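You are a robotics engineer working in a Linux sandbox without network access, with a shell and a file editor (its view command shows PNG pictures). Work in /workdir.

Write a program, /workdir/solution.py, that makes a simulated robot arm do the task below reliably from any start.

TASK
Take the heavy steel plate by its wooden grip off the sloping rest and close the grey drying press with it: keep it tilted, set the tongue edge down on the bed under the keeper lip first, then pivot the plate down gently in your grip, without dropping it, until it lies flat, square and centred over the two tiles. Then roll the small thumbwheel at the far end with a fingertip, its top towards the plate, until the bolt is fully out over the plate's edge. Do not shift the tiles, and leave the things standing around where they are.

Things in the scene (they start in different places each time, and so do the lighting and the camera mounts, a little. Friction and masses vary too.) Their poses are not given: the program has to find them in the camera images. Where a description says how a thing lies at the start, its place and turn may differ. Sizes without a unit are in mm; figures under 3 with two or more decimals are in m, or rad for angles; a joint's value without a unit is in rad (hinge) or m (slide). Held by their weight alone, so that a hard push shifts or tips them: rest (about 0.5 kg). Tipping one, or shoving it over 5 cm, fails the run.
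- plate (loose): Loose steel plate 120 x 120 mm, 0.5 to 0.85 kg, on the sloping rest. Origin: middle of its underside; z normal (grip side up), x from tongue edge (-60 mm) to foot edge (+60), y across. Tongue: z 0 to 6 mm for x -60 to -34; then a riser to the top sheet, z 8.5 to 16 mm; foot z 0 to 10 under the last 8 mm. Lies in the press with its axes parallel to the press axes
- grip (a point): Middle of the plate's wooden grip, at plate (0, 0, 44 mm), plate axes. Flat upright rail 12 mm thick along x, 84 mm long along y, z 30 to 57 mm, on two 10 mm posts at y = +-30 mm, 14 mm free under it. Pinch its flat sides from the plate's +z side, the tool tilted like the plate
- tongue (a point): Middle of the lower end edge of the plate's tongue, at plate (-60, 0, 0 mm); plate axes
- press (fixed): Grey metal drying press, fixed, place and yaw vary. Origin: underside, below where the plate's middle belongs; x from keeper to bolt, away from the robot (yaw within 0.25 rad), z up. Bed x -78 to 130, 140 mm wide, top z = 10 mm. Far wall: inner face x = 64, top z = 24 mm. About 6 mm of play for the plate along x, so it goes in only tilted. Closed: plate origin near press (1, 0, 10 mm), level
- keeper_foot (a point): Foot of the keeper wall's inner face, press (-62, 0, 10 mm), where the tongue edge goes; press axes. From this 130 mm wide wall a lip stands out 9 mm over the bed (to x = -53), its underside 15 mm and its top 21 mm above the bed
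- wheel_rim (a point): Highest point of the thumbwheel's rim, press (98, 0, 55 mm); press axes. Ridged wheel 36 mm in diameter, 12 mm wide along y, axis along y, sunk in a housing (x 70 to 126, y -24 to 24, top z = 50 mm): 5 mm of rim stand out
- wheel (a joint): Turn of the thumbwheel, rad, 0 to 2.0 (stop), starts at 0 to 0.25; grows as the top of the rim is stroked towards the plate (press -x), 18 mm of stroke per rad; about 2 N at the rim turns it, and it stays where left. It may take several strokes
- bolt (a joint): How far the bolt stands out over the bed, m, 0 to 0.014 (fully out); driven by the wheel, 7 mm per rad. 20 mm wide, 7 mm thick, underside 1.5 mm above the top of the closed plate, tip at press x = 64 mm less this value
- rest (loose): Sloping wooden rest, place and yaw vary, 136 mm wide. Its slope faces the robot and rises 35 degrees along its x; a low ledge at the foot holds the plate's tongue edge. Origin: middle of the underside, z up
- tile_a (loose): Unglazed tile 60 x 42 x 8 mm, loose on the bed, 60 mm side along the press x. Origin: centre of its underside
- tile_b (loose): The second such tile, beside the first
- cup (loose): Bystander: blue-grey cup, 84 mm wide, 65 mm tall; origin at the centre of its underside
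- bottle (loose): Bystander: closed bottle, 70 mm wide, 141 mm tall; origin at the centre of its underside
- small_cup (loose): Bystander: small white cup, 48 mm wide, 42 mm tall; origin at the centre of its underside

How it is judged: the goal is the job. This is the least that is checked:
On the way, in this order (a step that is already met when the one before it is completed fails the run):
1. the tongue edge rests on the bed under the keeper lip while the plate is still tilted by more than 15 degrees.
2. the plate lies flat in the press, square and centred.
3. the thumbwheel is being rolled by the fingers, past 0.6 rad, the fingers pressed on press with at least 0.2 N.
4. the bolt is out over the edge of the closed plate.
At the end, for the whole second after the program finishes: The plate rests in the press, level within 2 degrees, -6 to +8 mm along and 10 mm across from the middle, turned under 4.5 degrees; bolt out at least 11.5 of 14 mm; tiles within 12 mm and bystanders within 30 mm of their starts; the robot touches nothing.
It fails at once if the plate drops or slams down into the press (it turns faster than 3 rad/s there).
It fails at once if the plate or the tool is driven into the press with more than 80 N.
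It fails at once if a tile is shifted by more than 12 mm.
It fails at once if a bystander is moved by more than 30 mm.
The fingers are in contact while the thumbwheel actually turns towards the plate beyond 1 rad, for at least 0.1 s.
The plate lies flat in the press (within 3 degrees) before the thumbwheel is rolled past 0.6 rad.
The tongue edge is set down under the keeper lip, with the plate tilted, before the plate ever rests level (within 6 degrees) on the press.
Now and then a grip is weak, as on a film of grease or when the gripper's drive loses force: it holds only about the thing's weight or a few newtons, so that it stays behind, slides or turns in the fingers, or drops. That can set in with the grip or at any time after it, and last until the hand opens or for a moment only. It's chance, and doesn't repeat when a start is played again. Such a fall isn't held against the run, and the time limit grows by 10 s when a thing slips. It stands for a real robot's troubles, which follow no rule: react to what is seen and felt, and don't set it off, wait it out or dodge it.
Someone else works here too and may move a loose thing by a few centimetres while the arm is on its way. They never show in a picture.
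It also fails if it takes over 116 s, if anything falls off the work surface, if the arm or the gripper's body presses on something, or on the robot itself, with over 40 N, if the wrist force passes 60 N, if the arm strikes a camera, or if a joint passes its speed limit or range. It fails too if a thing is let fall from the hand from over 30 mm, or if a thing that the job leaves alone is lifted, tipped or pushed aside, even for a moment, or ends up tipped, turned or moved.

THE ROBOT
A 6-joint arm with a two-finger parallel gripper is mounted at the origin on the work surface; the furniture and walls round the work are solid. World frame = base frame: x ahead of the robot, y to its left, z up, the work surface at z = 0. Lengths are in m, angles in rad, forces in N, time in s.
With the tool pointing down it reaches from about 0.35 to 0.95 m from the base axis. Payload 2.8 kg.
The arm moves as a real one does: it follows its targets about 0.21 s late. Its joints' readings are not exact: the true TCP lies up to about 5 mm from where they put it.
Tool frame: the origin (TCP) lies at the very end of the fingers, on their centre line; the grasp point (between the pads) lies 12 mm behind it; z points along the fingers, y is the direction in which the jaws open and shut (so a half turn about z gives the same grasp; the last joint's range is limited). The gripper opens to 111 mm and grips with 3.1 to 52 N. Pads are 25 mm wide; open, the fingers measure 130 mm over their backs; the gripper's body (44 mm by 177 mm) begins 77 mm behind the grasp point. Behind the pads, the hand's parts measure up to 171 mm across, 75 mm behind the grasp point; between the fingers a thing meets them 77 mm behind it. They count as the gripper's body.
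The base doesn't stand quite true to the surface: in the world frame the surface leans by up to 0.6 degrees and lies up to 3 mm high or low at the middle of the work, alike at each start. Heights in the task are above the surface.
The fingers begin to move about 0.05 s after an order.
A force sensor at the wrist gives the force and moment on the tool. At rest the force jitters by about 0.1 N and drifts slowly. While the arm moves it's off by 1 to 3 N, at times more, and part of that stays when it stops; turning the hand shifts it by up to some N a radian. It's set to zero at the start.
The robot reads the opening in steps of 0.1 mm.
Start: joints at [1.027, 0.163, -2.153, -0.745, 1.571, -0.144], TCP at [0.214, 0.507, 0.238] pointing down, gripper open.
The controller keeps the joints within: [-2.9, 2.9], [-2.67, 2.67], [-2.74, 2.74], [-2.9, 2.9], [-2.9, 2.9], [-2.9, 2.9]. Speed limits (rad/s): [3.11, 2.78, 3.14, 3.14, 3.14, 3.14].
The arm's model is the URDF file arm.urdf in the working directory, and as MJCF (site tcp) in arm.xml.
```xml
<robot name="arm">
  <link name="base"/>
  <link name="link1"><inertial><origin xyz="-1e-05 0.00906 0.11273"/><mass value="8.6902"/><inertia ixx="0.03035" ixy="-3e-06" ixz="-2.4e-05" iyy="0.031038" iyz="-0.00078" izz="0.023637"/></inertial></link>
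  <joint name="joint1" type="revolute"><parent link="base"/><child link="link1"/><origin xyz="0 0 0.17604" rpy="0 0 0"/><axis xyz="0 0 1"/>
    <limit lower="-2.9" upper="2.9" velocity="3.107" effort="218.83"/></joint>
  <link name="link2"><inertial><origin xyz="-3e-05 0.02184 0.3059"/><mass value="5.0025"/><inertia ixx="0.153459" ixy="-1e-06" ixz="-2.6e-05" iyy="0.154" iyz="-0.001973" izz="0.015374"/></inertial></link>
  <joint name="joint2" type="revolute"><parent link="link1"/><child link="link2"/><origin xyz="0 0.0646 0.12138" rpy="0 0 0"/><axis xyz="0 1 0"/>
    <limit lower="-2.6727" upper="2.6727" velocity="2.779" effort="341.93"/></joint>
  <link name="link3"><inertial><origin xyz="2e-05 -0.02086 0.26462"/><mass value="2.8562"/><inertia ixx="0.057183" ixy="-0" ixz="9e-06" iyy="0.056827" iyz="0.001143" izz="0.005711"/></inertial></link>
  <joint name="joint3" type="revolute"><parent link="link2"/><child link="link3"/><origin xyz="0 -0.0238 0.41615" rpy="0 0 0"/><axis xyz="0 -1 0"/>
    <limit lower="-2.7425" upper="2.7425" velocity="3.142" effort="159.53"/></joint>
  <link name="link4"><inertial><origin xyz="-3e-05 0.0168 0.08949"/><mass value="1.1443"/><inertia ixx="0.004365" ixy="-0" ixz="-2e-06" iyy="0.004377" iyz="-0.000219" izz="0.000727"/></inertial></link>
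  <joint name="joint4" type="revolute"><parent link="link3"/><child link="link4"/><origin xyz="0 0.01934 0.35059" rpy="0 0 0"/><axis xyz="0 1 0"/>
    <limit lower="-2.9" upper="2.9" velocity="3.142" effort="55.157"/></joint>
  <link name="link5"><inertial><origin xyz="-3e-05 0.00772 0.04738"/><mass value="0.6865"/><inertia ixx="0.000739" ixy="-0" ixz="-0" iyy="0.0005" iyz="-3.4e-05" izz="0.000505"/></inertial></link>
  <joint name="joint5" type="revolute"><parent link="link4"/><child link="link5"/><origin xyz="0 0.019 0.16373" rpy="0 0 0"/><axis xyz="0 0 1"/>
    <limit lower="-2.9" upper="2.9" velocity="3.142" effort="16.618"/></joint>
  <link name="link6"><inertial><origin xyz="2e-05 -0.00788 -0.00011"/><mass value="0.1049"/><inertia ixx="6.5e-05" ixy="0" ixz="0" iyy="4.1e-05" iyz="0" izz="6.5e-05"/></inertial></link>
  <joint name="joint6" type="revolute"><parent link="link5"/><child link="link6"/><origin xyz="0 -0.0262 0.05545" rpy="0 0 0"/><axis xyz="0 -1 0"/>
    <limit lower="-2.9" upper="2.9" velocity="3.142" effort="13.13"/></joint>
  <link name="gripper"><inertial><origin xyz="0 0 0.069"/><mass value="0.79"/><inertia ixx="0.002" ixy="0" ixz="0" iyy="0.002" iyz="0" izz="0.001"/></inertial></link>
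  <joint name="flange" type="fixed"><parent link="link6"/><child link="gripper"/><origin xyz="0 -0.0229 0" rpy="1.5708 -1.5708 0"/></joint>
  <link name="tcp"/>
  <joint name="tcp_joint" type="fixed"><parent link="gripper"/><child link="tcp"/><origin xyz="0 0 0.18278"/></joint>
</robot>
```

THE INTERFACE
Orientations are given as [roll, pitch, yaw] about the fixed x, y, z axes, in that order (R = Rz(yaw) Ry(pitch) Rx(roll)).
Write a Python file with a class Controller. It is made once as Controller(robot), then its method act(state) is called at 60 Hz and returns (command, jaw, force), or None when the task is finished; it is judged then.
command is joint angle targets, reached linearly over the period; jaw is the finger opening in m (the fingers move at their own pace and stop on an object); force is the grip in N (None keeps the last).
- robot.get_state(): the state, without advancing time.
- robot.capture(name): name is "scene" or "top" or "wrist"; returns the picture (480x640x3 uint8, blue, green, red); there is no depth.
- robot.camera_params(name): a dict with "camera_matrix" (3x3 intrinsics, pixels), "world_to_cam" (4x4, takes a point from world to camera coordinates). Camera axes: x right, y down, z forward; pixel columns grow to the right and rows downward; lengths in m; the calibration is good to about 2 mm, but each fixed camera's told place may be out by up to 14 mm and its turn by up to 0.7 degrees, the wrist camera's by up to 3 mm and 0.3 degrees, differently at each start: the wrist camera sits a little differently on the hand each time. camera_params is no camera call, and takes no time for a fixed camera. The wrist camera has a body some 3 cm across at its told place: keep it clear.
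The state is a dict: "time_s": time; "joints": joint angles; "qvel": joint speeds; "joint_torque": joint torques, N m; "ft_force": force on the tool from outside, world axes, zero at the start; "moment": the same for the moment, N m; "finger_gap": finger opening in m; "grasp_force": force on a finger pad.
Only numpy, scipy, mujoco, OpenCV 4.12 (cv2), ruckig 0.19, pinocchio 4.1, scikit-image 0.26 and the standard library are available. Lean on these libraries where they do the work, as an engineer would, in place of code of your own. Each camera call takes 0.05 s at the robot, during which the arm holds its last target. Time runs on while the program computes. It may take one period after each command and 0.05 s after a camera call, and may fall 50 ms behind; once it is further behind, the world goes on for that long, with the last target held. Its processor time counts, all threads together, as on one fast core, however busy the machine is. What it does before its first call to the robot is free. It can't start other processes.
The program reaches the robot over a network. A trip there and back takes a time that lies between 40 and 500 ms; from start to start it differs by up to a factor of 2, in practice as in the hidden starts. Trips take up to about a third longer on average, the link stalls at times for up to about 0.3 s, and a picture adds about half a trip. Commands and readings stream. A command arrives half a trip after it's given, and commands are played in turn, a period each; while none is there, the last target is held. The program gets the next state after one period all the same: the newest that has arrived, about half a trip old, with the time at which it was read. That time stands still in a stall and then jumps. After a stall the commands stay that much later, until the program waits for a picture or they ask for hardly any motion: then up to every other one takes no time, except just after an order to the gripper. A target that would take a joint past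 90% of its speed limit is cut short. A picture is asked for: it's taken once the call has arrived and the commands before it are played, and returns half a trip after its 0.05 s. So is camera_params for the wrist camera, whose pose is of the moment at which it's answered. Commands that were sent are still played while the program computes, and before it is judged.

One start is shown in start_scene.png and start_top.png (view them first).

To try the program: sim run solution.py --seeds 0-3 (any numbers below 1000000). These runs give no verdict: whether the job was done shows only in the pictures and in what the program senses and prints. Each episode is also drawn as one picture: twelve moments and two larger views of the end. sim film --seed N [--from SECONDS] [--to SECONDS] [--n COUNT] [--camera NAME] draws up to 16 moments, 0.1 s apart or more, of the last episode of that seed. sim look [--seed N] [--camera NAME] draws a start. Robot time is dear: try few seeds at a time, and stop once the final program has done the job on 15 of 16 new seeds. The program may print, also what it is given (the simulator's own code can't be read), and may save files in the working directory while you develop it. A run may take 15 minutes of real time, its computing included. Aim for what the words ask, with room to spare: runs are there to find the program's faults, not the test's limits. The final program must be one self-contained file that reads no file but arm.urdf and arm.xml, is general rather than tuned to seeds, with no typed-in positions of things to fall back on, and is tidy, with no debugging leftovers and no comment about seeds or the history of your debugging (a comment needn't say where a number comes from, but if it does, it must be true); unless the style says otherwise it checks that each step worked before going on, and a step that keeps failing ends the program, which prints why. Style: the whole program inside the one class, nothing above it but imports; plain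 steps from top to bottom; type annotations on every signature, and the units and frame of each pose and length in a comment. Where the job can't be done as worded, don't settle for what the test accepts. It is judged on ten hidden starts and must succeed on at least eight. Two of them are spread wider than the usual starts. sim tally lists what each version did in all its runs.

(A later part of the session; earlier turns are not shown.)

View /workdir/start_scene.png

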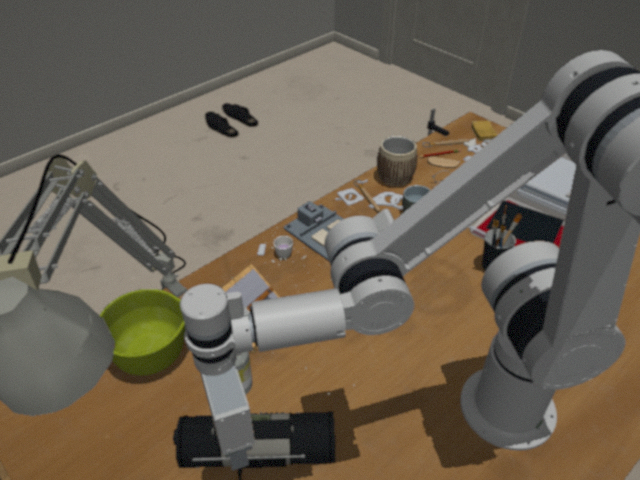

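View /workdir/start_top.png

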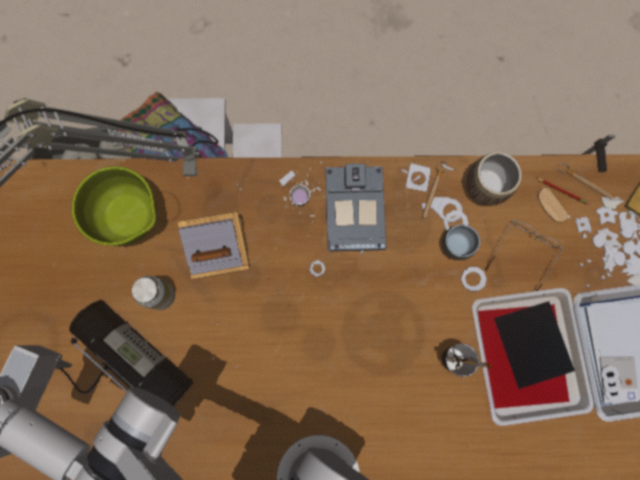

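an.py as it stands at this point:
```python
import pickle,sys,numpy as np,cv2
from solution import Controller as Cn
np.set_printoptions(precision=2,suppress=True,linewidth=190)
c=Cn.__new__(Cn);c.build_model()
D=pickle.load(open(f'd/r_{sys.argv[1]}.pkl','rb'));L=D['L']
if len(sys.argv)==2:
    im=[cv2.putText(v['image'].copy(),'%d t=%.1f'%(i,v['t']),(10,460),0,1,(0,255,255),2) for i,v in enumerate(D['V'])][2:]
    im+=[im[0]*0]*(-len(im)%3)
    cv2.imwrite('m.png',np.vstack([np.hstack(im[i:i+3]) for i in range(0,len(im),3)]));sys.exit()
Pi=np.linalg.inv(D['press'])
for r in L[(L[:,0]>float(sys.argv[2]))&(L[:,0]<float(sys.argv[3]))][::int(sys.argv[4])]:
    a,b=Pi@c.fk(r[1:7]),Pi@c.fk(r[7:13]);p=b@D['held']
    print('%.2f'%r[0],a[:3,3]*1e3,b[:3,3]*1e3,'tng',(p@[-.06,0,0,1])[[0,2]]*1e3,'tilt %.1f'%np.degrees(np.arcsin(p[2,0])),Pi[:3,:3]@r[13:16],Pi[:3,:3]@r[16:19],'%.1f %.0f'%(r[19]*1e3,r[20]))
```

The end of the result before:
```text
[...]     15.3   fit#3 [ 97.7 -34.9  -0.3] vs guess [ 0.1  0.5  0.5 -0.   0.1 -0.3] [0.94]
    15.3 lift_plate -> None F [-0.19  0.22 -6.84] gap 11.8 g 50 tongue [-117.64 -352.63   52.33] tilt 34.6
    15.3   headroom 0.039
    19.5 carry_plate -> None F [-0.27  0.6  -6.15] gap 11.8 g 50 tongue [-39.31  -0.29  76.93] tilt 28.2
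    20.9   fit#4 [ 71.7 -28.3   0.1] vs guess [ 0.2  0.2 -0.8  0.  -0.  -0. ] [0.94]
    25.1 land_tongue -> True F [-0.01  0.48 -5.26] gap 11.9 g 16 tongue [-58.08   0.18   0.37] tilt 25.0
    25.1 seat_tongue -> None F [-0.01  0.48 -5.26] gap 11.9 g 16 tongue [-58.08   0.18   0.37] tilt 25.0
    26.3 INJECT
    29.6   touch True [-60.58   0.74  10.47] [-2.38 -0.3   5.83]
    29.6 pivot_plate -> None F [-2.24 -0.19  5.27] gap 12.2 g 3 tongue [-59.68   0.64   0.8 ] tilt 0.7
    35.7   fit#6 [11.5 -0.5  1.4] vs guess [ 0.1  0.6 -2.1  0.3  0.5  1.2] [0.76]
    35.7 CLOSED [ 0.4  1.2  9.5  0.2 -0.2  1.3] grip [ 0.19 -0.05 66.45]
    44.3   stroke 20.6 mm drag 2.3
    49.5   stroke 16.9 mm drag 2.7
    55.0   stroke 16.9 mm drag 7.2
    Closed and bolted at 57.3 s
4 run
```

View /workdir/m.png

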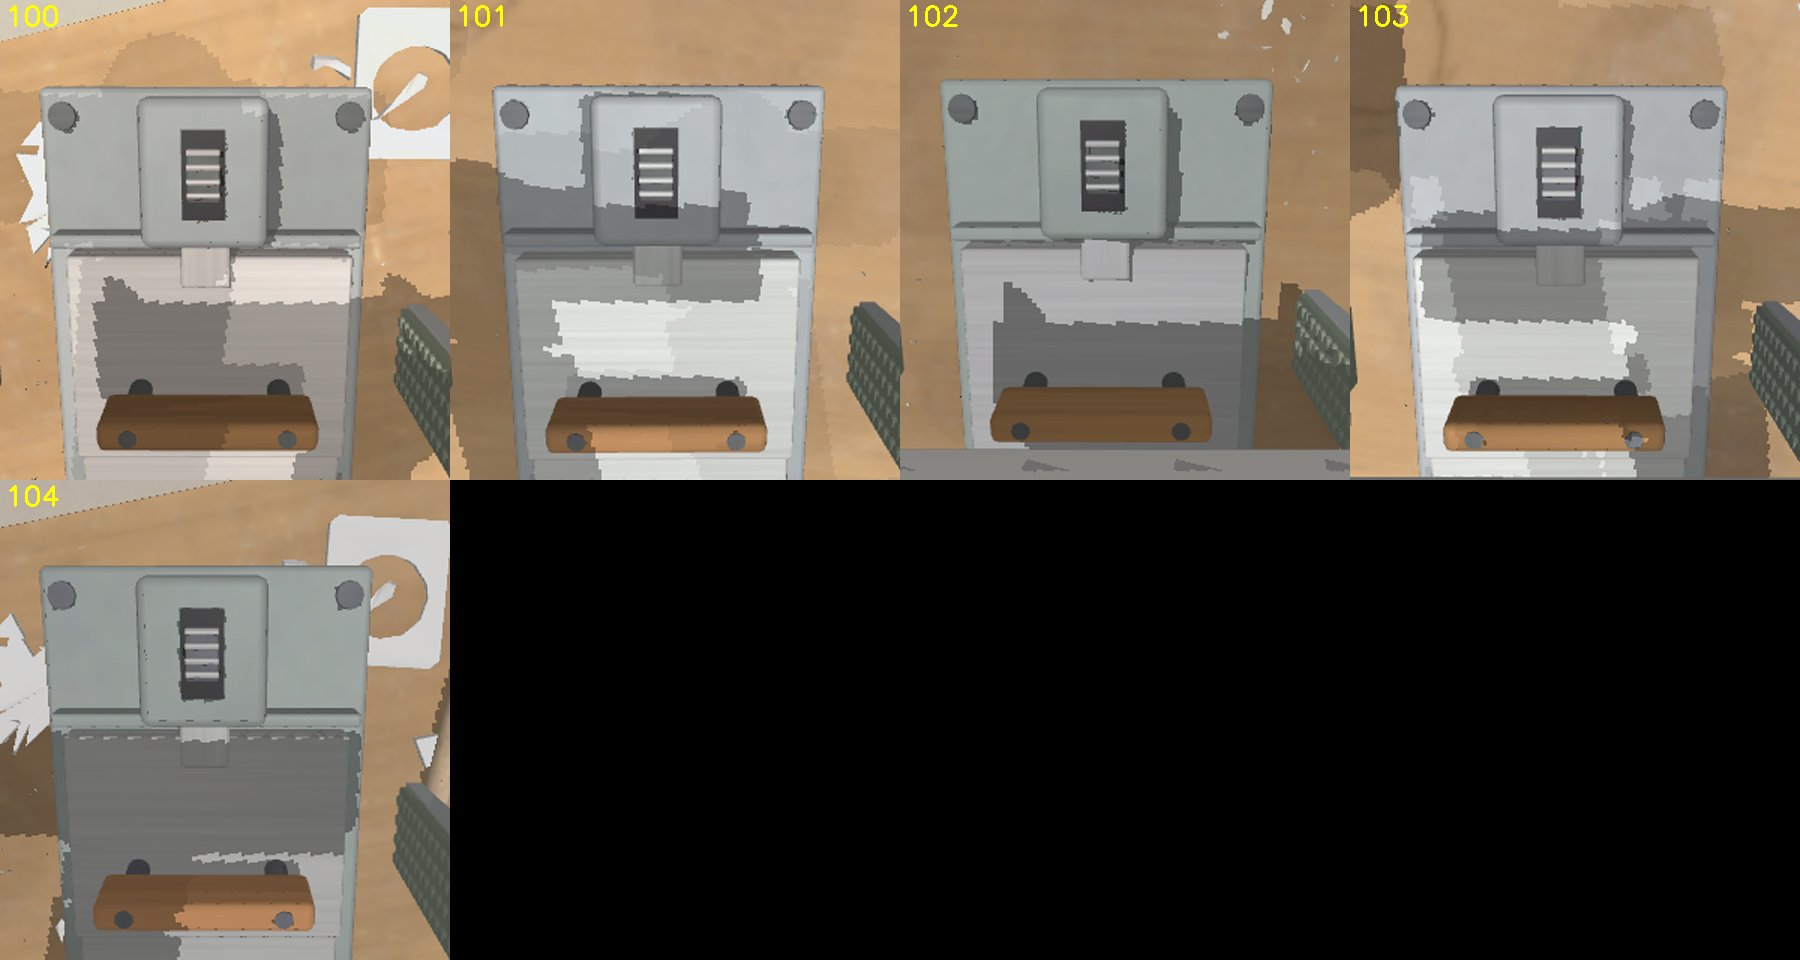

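```bash
cd /workdir; python an.py 486_124; python an.py 486_124 50 56.5 15; sim film --seed 102 --from 20 --to 43 --n 12 --camera scene
```

View /workdir/m.png

```text
50.01 [-15.68  -2.82  62.67] [-17.24  -3.16  63.3 ] tng [-58.68   9.33] tilt 23.6 [ 5.48  2.05 -0.04] [ 0.5  -0.49  0.53] 11.9 16
50.28 [-15.53  -2.78  62.62] [-16.76  -3.19  62.88] tng [-58.67   9.28] tilt 23.1 [ 4.    0.92 -0.47] [ 0.4  -0.2   0.37] 11.9 16
50.53 [-14.96  -2.73  62.23] [-16.28  -3.14  62.56] tng [-58.35   9.08] tilt 22.9 [ 1.02 -0.51 -0.62] [0.19 0.46 0.08] 12.0 16
50.77 [-14.03  -2.68  61.43] [-15.95  -3.11  62.34] tng [-58.05   8.88] tilt 22.9 [ 0.41 -1.21  0.41] [-0.04  0.59 -0.02] 12.0 16
51.03 [-12.74  -2.67  60.19] [-15.47  -2.48  62.02] tng [-57.95   8.86] tilt 22.5 [-1.09 -0.46 -1.1 ] [ 0.15  0.85 -0.06] 12.0 16
51.28 [-11.18  -2.71  58.53] [-14.5   -2.75  61.47] tng [-57.74   8.92] tilt 21.6 [-1.47  0.09 -0.81] [ 0.29  0.89 -0.09] 12.0 16
51.53 [-9.68 -2.72 56.73] [-13.14  -2.69  60.68] tng [-57.6    9.17] tilt 20.3 [-1.68 -0.51  0.18] [ 0.24  0.82 -0.1 ] 12.0 16
51.77 [-8.29 -2.74 54.87] [-11.48  -2.74  59.61] tng [-57.5    9.48] tilt 18.5 [-1.9  -0.4   2.33] [ 0.12  0.8  -0.12] 12.0 16
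52.02 [-7.02 -2.74 52.95] [-9.62 -2.77 58.33] tng [-57.38   9.86] tilt 16.5 [-1.03 -0.    4.29] [ 0.01  0.63 -0.09] 12.3 16
52.28 [-5.88 -2.75 50.96] [-7.73 -2.8  56.89] tng [-57.25  10.22] tilt 14.4 [-0.95  0.47  6.63] [-0.09  0.43 -0.04] 12.4 16
52.53 [-4.86 -2.75 48.92] [-6.08 -2.78 55.42] tng [-57.2   10.51] tilt 12.4 [-0.08  0.27  8.5 ] [-0.17  0.25  0.02] 12.6 16
52.77 [-3.95 -2.76 46.82] [-4.5  -2.76 53.92] tng [-57.15  10.82] tilt 10.4 [1.41 0.69 9.34] [-0.23  0.05  0.09] 12.9 16
53.03 [-3.28 -2.76 44.9 ] [-2.92 -2.79 52.22] tng [-57.13  11.1 ] tilt 8.3 [2.51 0.8  9.98] [-0.25 -0.09  0.14] 13.3 16
53.27 [-2.97 -2.76 43.5 ] [-1.44 -2.75 50.65] tng [-57.04  11.43] tilt 6.3 [ 3.86  1.82 12.46] [-0.37 -0.35  0.24] 13.5 16
53.52 [-2.74 -2.77 42.62] [-0.21 -2.74 49.28] tng [-57.09  11.94] tilt 4.4 [-3.56  3.69 23.89] [-0.78  0.93 -0.29] 13.6 16
53.77 [-2.59 -2.78 42.3 ] [-0.39 -2.51 47.87] tng [-58.31  12.15] tilt 2.8 [-11.21   4.57  31.04] [-1.03  2.26 -0.79] 13.0 16
54.02 [-2.58 -2.79 42.29] [-0.62 -2.33 46.39] tng [-59.26  11.85] tilt 1.6 [-13.68   4.28  30.47] [-0.92  2.75 -0.95] 12.6 16
54.26 [-2.58 -2.79 42.29] [-0.76 -2.25 45.64] tng [-59.75  11.7 ] tilt 1.0 [-14.91   5.38  31.38] [-0.89  3.03 -1.04] 12.4 16
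54.52 [-2.58 -2.79 42.29] [-0.81 -2.23 45.41] tng [-59.89  11.65] tilt 0.9 [-15.64   5.9   32.55] [-0.81  3.15 -1.08] 12.4 16
54.77 [-2.58 -2.79 42.29] [-0.79 -2.23 45.38] tng [-59.88  11.63] tilt 0.8 [-15.08   5.2   32.02] [-1.    3.08 -1.06] 12.4 16
55.02 [-2.58 -2.79 42.29] [-0.85 -2.21 45.34] tng [-59.94  11.6 ] tilt 0.8 [-14.96   5.19  31.94] [-0.99  3.06 -1.04] 12.4 16
55.28 [-2.58 -2.79 42.29] [-0.84 -2.23 45.35] tng [-59.93  11.61] tilt 0.8 [-14.97   5.05  32.27] [-1.    3.08 -1.05] 12.4 16
55.53 [-2.58 -2.79 42.69] [-0.81 -2.22 45.36] tng [-59.91  11.61] tilt 0.8 [-15.16   5.04  31.97] [-1.    3.07 -1.04] 12.4 16
55.77 [-2.58 -2.79 42.69] [-0.81 -2.23 45.35] tng [-59.91  11.61] tilt 0.8 [-15.04   4.75  32.18] [-1.    3.08 -1.05] 12.4 16
56.02 [-2.58 -2.79 42.69] [-1.96 -2.76 44.06] tng [-61.23  10.64] tilt 0.5 [0.16 0.06 0.08] [ 0.22 -0.   -0.  ] 33.7 0
56.27 [-0.63 -0.52 50.59] [-1.95 -2.77 44.06] tng [-61.23  10.64] tilt 0.5 [0.04 0.07 0.11] [ 0.22 -0.   -0.  ] 59.1 0
picture: /workdir/pics/part_4_102.png
```

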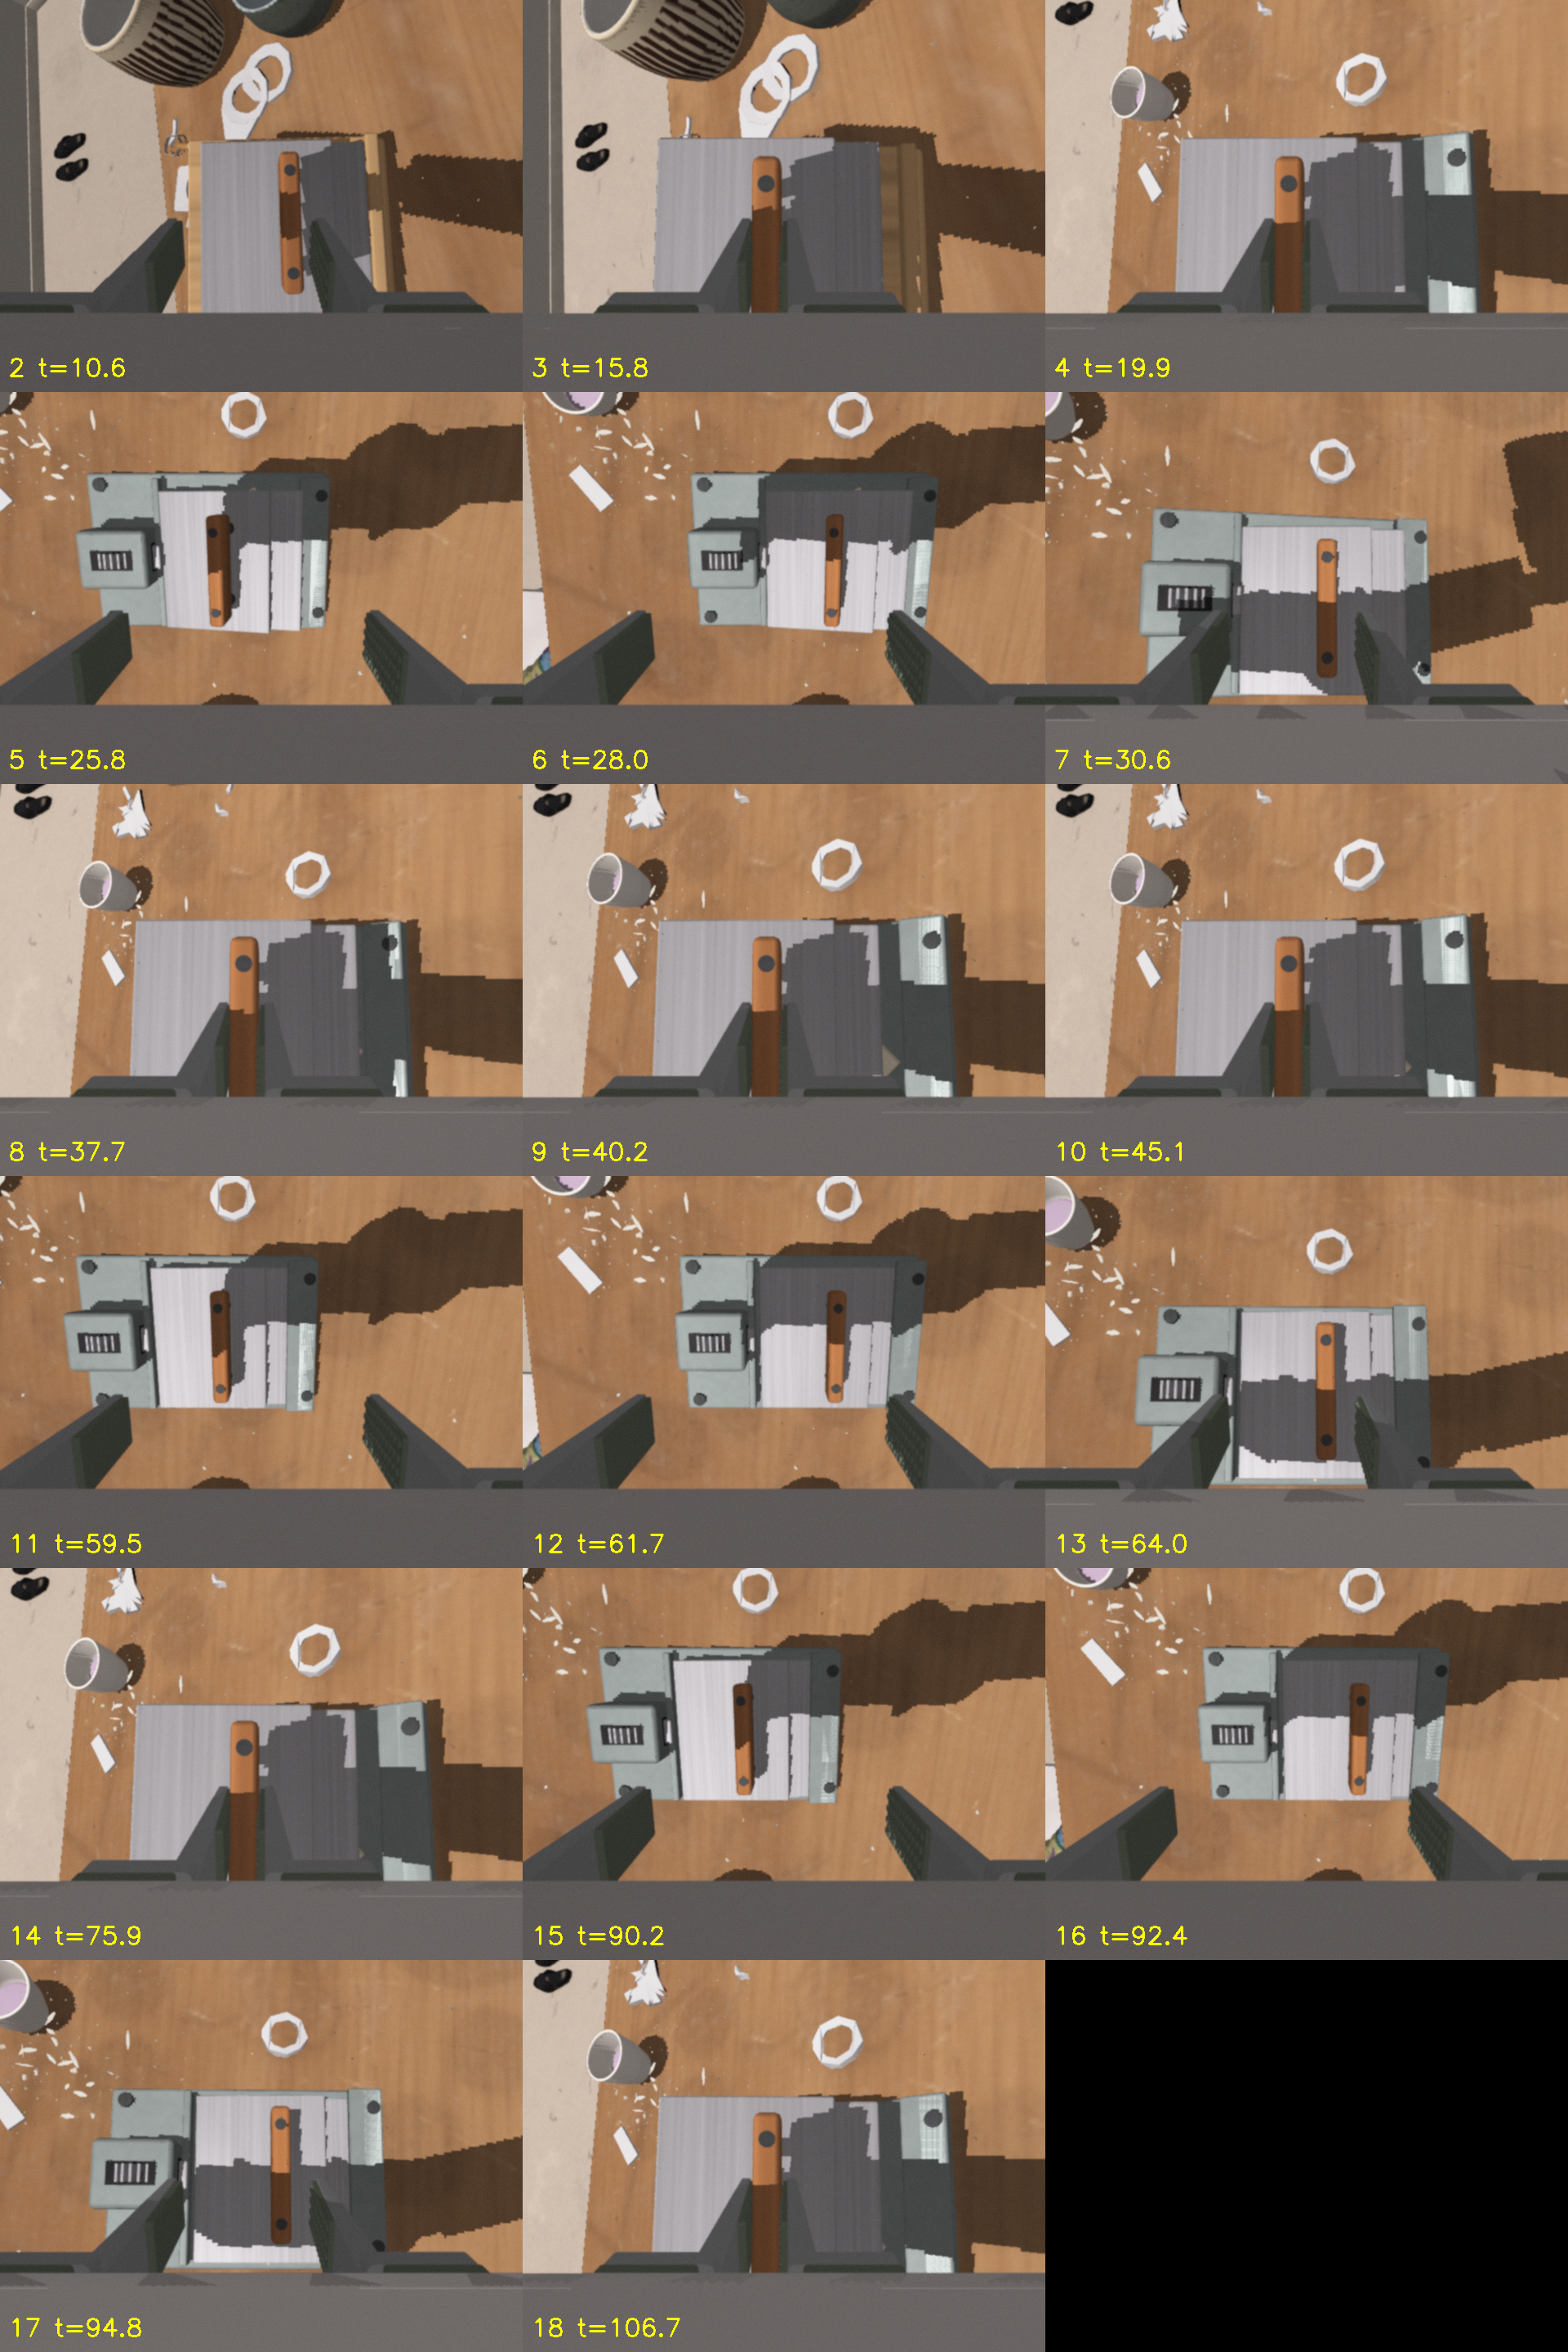

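```bash
cd /workdir; python -c "
import pickle,numpy as np
D=pickle.load(open('d/r_486_124.pkl','rb'));L=D['L'];f=np.linalg.norm(L[:,13:16],axis=1)
for t in range(0,110):
    m=(L[:,0]>=t)&(L[:,0]<t+1)
    if m.any() and f[m].max()>20: print(t,f[m].max().round())
"; python an.py 486_124 33 36.5 10;python an.py 486_124 66.5 73 15
```

```text
21 61.0
22 24.0
33 55.0
34 39.0
53 33.0
54 37.0
55 36.0
68 30.0
69 28.0
70 28.0
84 35.0
85 35.0
86 34.0
99 31.0
100 30.0
101 31.0
33.01 [ 7.79  1.94 52.68] [ 8.    2.02 53.02] tng [-56.49  31.31] tilt -10.3 [ 0.13  0.29 -0.24] [ 0.22 -0.11 -0.01] 60.0 0
33.17 [ 7.79  1.94 52.68] [ 7.86  1.95 52.78] tng [-56.65  31.1 ] tilt -10.3 [ 0.33  0.14 -0.35] [ 0.23 -0.12  0.  ] 60.0 0
33.34 [ 7.79  1.94 52.68] [ 7.82  1.95 52.74] tng [-56.69  31.06] tilt -10.3 [-0.04  0.1  -0.14] [ 0.22 -0.12 -0.  ] 50.6 0
33.51 [ 7.79  1.94 52.68] [ 7.79  1.93 52.71] tng [-56.72  31.03] tilt -10.3 [ 0.28  0.   -0.22] [ 0.24 -0.12  0.  ] 30.5 0
33.67 [ 7.79  1.94 52.68] [ 7.37  1.88 52.57] tng [-57.16  30.94] tilt -10.4 [-31.24   5.82  42.09] [-1.74  7.34 -2.51] 11.8 50
33.83 [ 7.32  1.94 53.97] [ 7.35  1.83 52.61] tng [-57.16  30.95] tilt -10.3 [-20.23   5.5   31.99] [-0.94  4.88 -1.71] 11.8 50
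34.01 [ 5.48  1.98 58.9 ] [ 7.33  1.86 52.59] tng [-57.19  30.93] tilt -10.3 [-20.15   5.54  32.21] [-0.94  4.88 -1.71] 11.8 50
34.17 [ 3.52  2.01 64.2 ] [ 7.38  1.87 52.63] tng [-57.13  30.96] tilt -10.3 [-20.6    5.74  32.32] [-0.95  4.88 -1.7 ] 11.8 50
34.34 [ 1.55  2.04 69.49] [ 7.2   1.78 52.94] tng [-57.18  30.89] tilt -10.0 [ 0.8   1.12 -0.54] [ 0.42  0.21 -0.09] 11.8 50
34.51 [-0.42  2.08 74.79] [ 5.62  0.37 54.96] tng [-58.11  31.09] tilt -8.4 [ 1.08  1.07 -2.84] [ 0.55  0.01 -0.03] 11.8 50
34.67 [-2.38  2.11 80.08] [ 3.15 -1.49 58.65] tng [-59.52  32.14] tilt -6.0 [-0.19 -0.33 -8.29] [ 0.75 -0.2  -0.01] 11.8 50
34.83 [-4.35  2.15 85.38] [ 2.24 -2.46 64.39] tng [-59.14  35.03] tilt -3.3 [ 0.82 -0.24 -8.05] [ 0.74 -0.13  0.01] 11.8 50
35.01 [-6.31  2.18 90.67] [ 0.7  -2.27 71.22] tng [-58.91  38.42] tilt -0.1 [-0.17  0.   -7.9 ] [ 0.74 -0.   -0.01] 11.8 50
35.17 [-8.28  2.22 95.97] [-1.36 -2.23 76.28] tng [-59.29  40.58] tilt 2.7 [ 0.25  0.34 -8.17] [ 0.76  0.13 -0.01] 11.8 50
35.34 [-10.25   2.25 101.26] [-3.28 -2.15 81.56] tng [-59.36  43.03] tilt 5.6 [ 0.02 -0.07 -7.91] [ 0.75  0.23 -0.01] 11.8 50
35.49 [-12.21   2.29 106.55] [-4.99 -2.09 86.33] tng [-59.29  45.31] tilt 8.2 [ 0.21  0.02 -7.8 ] [ 0.74  0.32 -0.01] 11.8 50
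35.67 [-14.18   2.32 111.85] [-6.92 -2.01 91.74] tng [-59.06  48.02] tilt 11.1 [ 0.65 -0.25 -7.83] [ 0.74  0.44 -0.  ] 11.8 50
35.83 [-16.15   2.36 117.14] [-8.77 -1.95 96.99] tng [-58.69  50.75] tilt 13.9 [ 0.02 -0.06 -7.83] [ 0.74  0.54 -0.01] 11.8 50
35.99 [-17.97   2.39 122.07] [-10.57  -1.87 101.77] tng [-58.34  53.31] tilt 16.5 [ 0.09  0.19 -7.37] [ 0.74  0.65 -0.01] 11.8 50
36.17 [-18.45   2.4  123.35] [-12.45  -1.82 107.37] tng [-57.64  56.49] tilt 19.5 [-0.31  0.29 -7.89] [ 0.76  0.77 -0.01] 11.8 50
36.33 [-18.45   2.4  123.35] [-14.35  -1.74 112.56] tng [-56.97  59.51] tilt 22.3 [ 0.11  0.18 -7.69] [ 0.76  0.87 -0.02] 11.8 50
66.52 [-0.87 -2.68 50.79] [-0.74 -2.65 51.02] tng [-60.75  18.91] tilt -0.8 [ 0.29 -0.08  0.3 ] [ 0.23  0.   -0.  ] 60.0 0
66.77 [-0.87 -2.68 50.79] [-0.83 -2.68 50.84] tng [-60.85  18.75] tilt -0.8 [0.15 0.03 0.07] [ 0.23 -0.01 -0.01] 46.6 0
67.01 [-0.87 -2.68 50.79] [-0.86 -2.68 50.82] tng [-60.89  18.72] tilt -0.8 [0.28 0.26 0.17] [ 0.22 -0.01  0.  ] 17.1 0
67.27 [-0.86 -2.67 52.52] [-0.98 -2.72 50.8 ] tng [-61.01  18.71] tilt -0.8 [-2.12  0.48  3.46] [ 0.07  0.58 -0.16] 11.8 50
67.51 [-0.86 -2.67 52.84] [-0.98 -2.72 50.8 ] tng [-61.01  18.71] tilt -0.8 [-1.92  0.47  3.35] [ 0.07  0.58 -0.17] 11.8 50
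67.77 [-0.96 -2.67 53.35] [-0.96 -2.72 50.79] tng [-60.99  18.7 ] tilt -0.8 [-2.13  0.33  3.1 ] [ 0.07  0.57 -0.17] 11.8 50
68.01 [-1.17 -2.67 54.42] [-1.07 -2.73 50.97] tng [-61.12  18.91] tilt -0.8 [ 1.11 -0.03 -4.96] [ 0.56 -0.24  0.05] 11.8 50
68.27 [-1.38 -2.67 56.03] [-2.25 -2.98 51.35] tng [-62.31  19.33] tilt -0.8 [  5.78  -0.84 -12.9 ] [ 0.93 -1.6   0.13] 11.8 50
68.52 [-1.61 -2.66 58.09] [-3.38 -3.   53.48] tng [-63.02  20.68] tilt -0.1 [ -2.01  -0.22 -30.32] [ 2.26 -0.77 -0.15] 11.9 51
68.77 [-1.92 -2.63 60.21] [-1.73 -3.93 55.36] tng [-60.35  20.78] tilt 1.6 [ -1.99   1.11 -27.02] [ 2.28 -0.36 -0.2 ] 11.9 50
69.01 [-2.61 -2.45 62.28] [-1.31 -4.61 57.13] tng [-58.77  20.66] tilt 3.5 [ -1.51  -0.9  -26.94] [ 1.93 -0.33 -0.1 ] 11.9 50
69.26 [-3.45 -2.29 64.29] [-1.59 -3.69 59.17] tng [-57.7   20.65] tilt 5.6 [ -1.04  -1.6  -27.13] [ 1.87 -0.3   0.02] 11.9 50
69.51 [-4.42 -2.21 66.24] [-2.13 -3.41 61.16] tng [-56.78  20.6 ] tilt 7.7 [ -0.46  -1.05 -27.89] [ 1.95 -0.18  0.02] 12.0 50
69.76 [-5.5  -2.18 68.13] [-2.76 -3.16 63.25] tng [-55.85  20.66] tilt 9.8 [  0.54  -1.1  -28.24] [ 1.97 -0.1   0.05] 12.0 50
70.01 [-6.69 -2.18 69.95] [-3.54 -3.   65.25] tng [-54.99  20.7 ] tilt 12.0 [  0.77  -0.75 -28.45] [ 2.   -0.02  0.1 ] 12.0 50
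70.26 [-7.97 -2.2  71.71] [-4.37 -2.92 67.25] tng [-54.1   20.79] tilt 14.2 [  1.64  -0.6  -27.56] [1.99 0.06 0.13] 12.0 50
70.51 [-9.35 -2.25 73.4 ] [-5.33 -2.84 69.21] tng [-53.27  20.9 ] tilt 16.3 [  2.39  -0.56 -27.17] [1.97 0.15 0.17] 11.9 50
70.76 [-10.82  -2.3   75.02] [-6.3  -2.86 71.24] tng [-52.36  21.13] tilt 18.5 [  5.18  -0.44 -23.98] [ 1.86 -0.27  0.38] 11.9 50
71.00 [-12.41  -2.27  76.39] [-6.46 -3.34 75.29] tng [-50.32  23.25] tilt 21.0 [ 0.38 -0.28 -7.81] [ 0.74  0.82 -0.01] 11.8 50
71.27 [-13.71  -2.22  77.35] [-8.06 -3.4  76.98] tng [-49.82  23.23] tilt 23.2 [ 0.24 -0.08 -7.9 ] [ 0.75  0.91 -0.  ] 11.8 50
71.52 [-14.66  -2.16  77.92] [-9.8 -3.4 78.2] tng [-49.67  23.05] tilt 25.2 [-0.02  0.12 -7.81] [ 0.75  0.98 -0.02] 11.8 50
71.76 [-15.19  -2.14  78.13] [-11.82  -2.74  78.32] tng [-50.35  22.22] tilt 26.6 [ 5.97 -0.34 -7.1 ] [ 0.58 -0.31  0.5 ] 11.8 50
72.01 [-13.66  -2.33  76.98] [-12.94  -2.66  79.06] tng [-50.39  22.23] tilt 27.7 [ 7.6  -1.12 -6.89] [ 0.51 -0.63  0.6 ] 11.8 50
72.27 [-7.84 -2.96 72.84] [-13.61  -2.62  79.48] tng [-50.47  22.27] tilt 28.3 [ 8.6 -1.1 -7.4] [ 0.49 -0.86  0.68] 11.8 50
72.50 [-6.88 -3.05 73.02] [-13.82  -2.65  79.39] tng [-50.59  22.13] tilt 28.4 [10.75 -0.03 -5.91] [ 0.65 -1.34  0.91] 11.8 50
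72.76 [-6.42 -3.05 84.18] [-12.09  -2.23  77.25] tng [-48.86  19.98] tilt 28.4 [-0.89 -0.04 -7.05] [ 0.72  1.1  -0.01] 11.8 50
```

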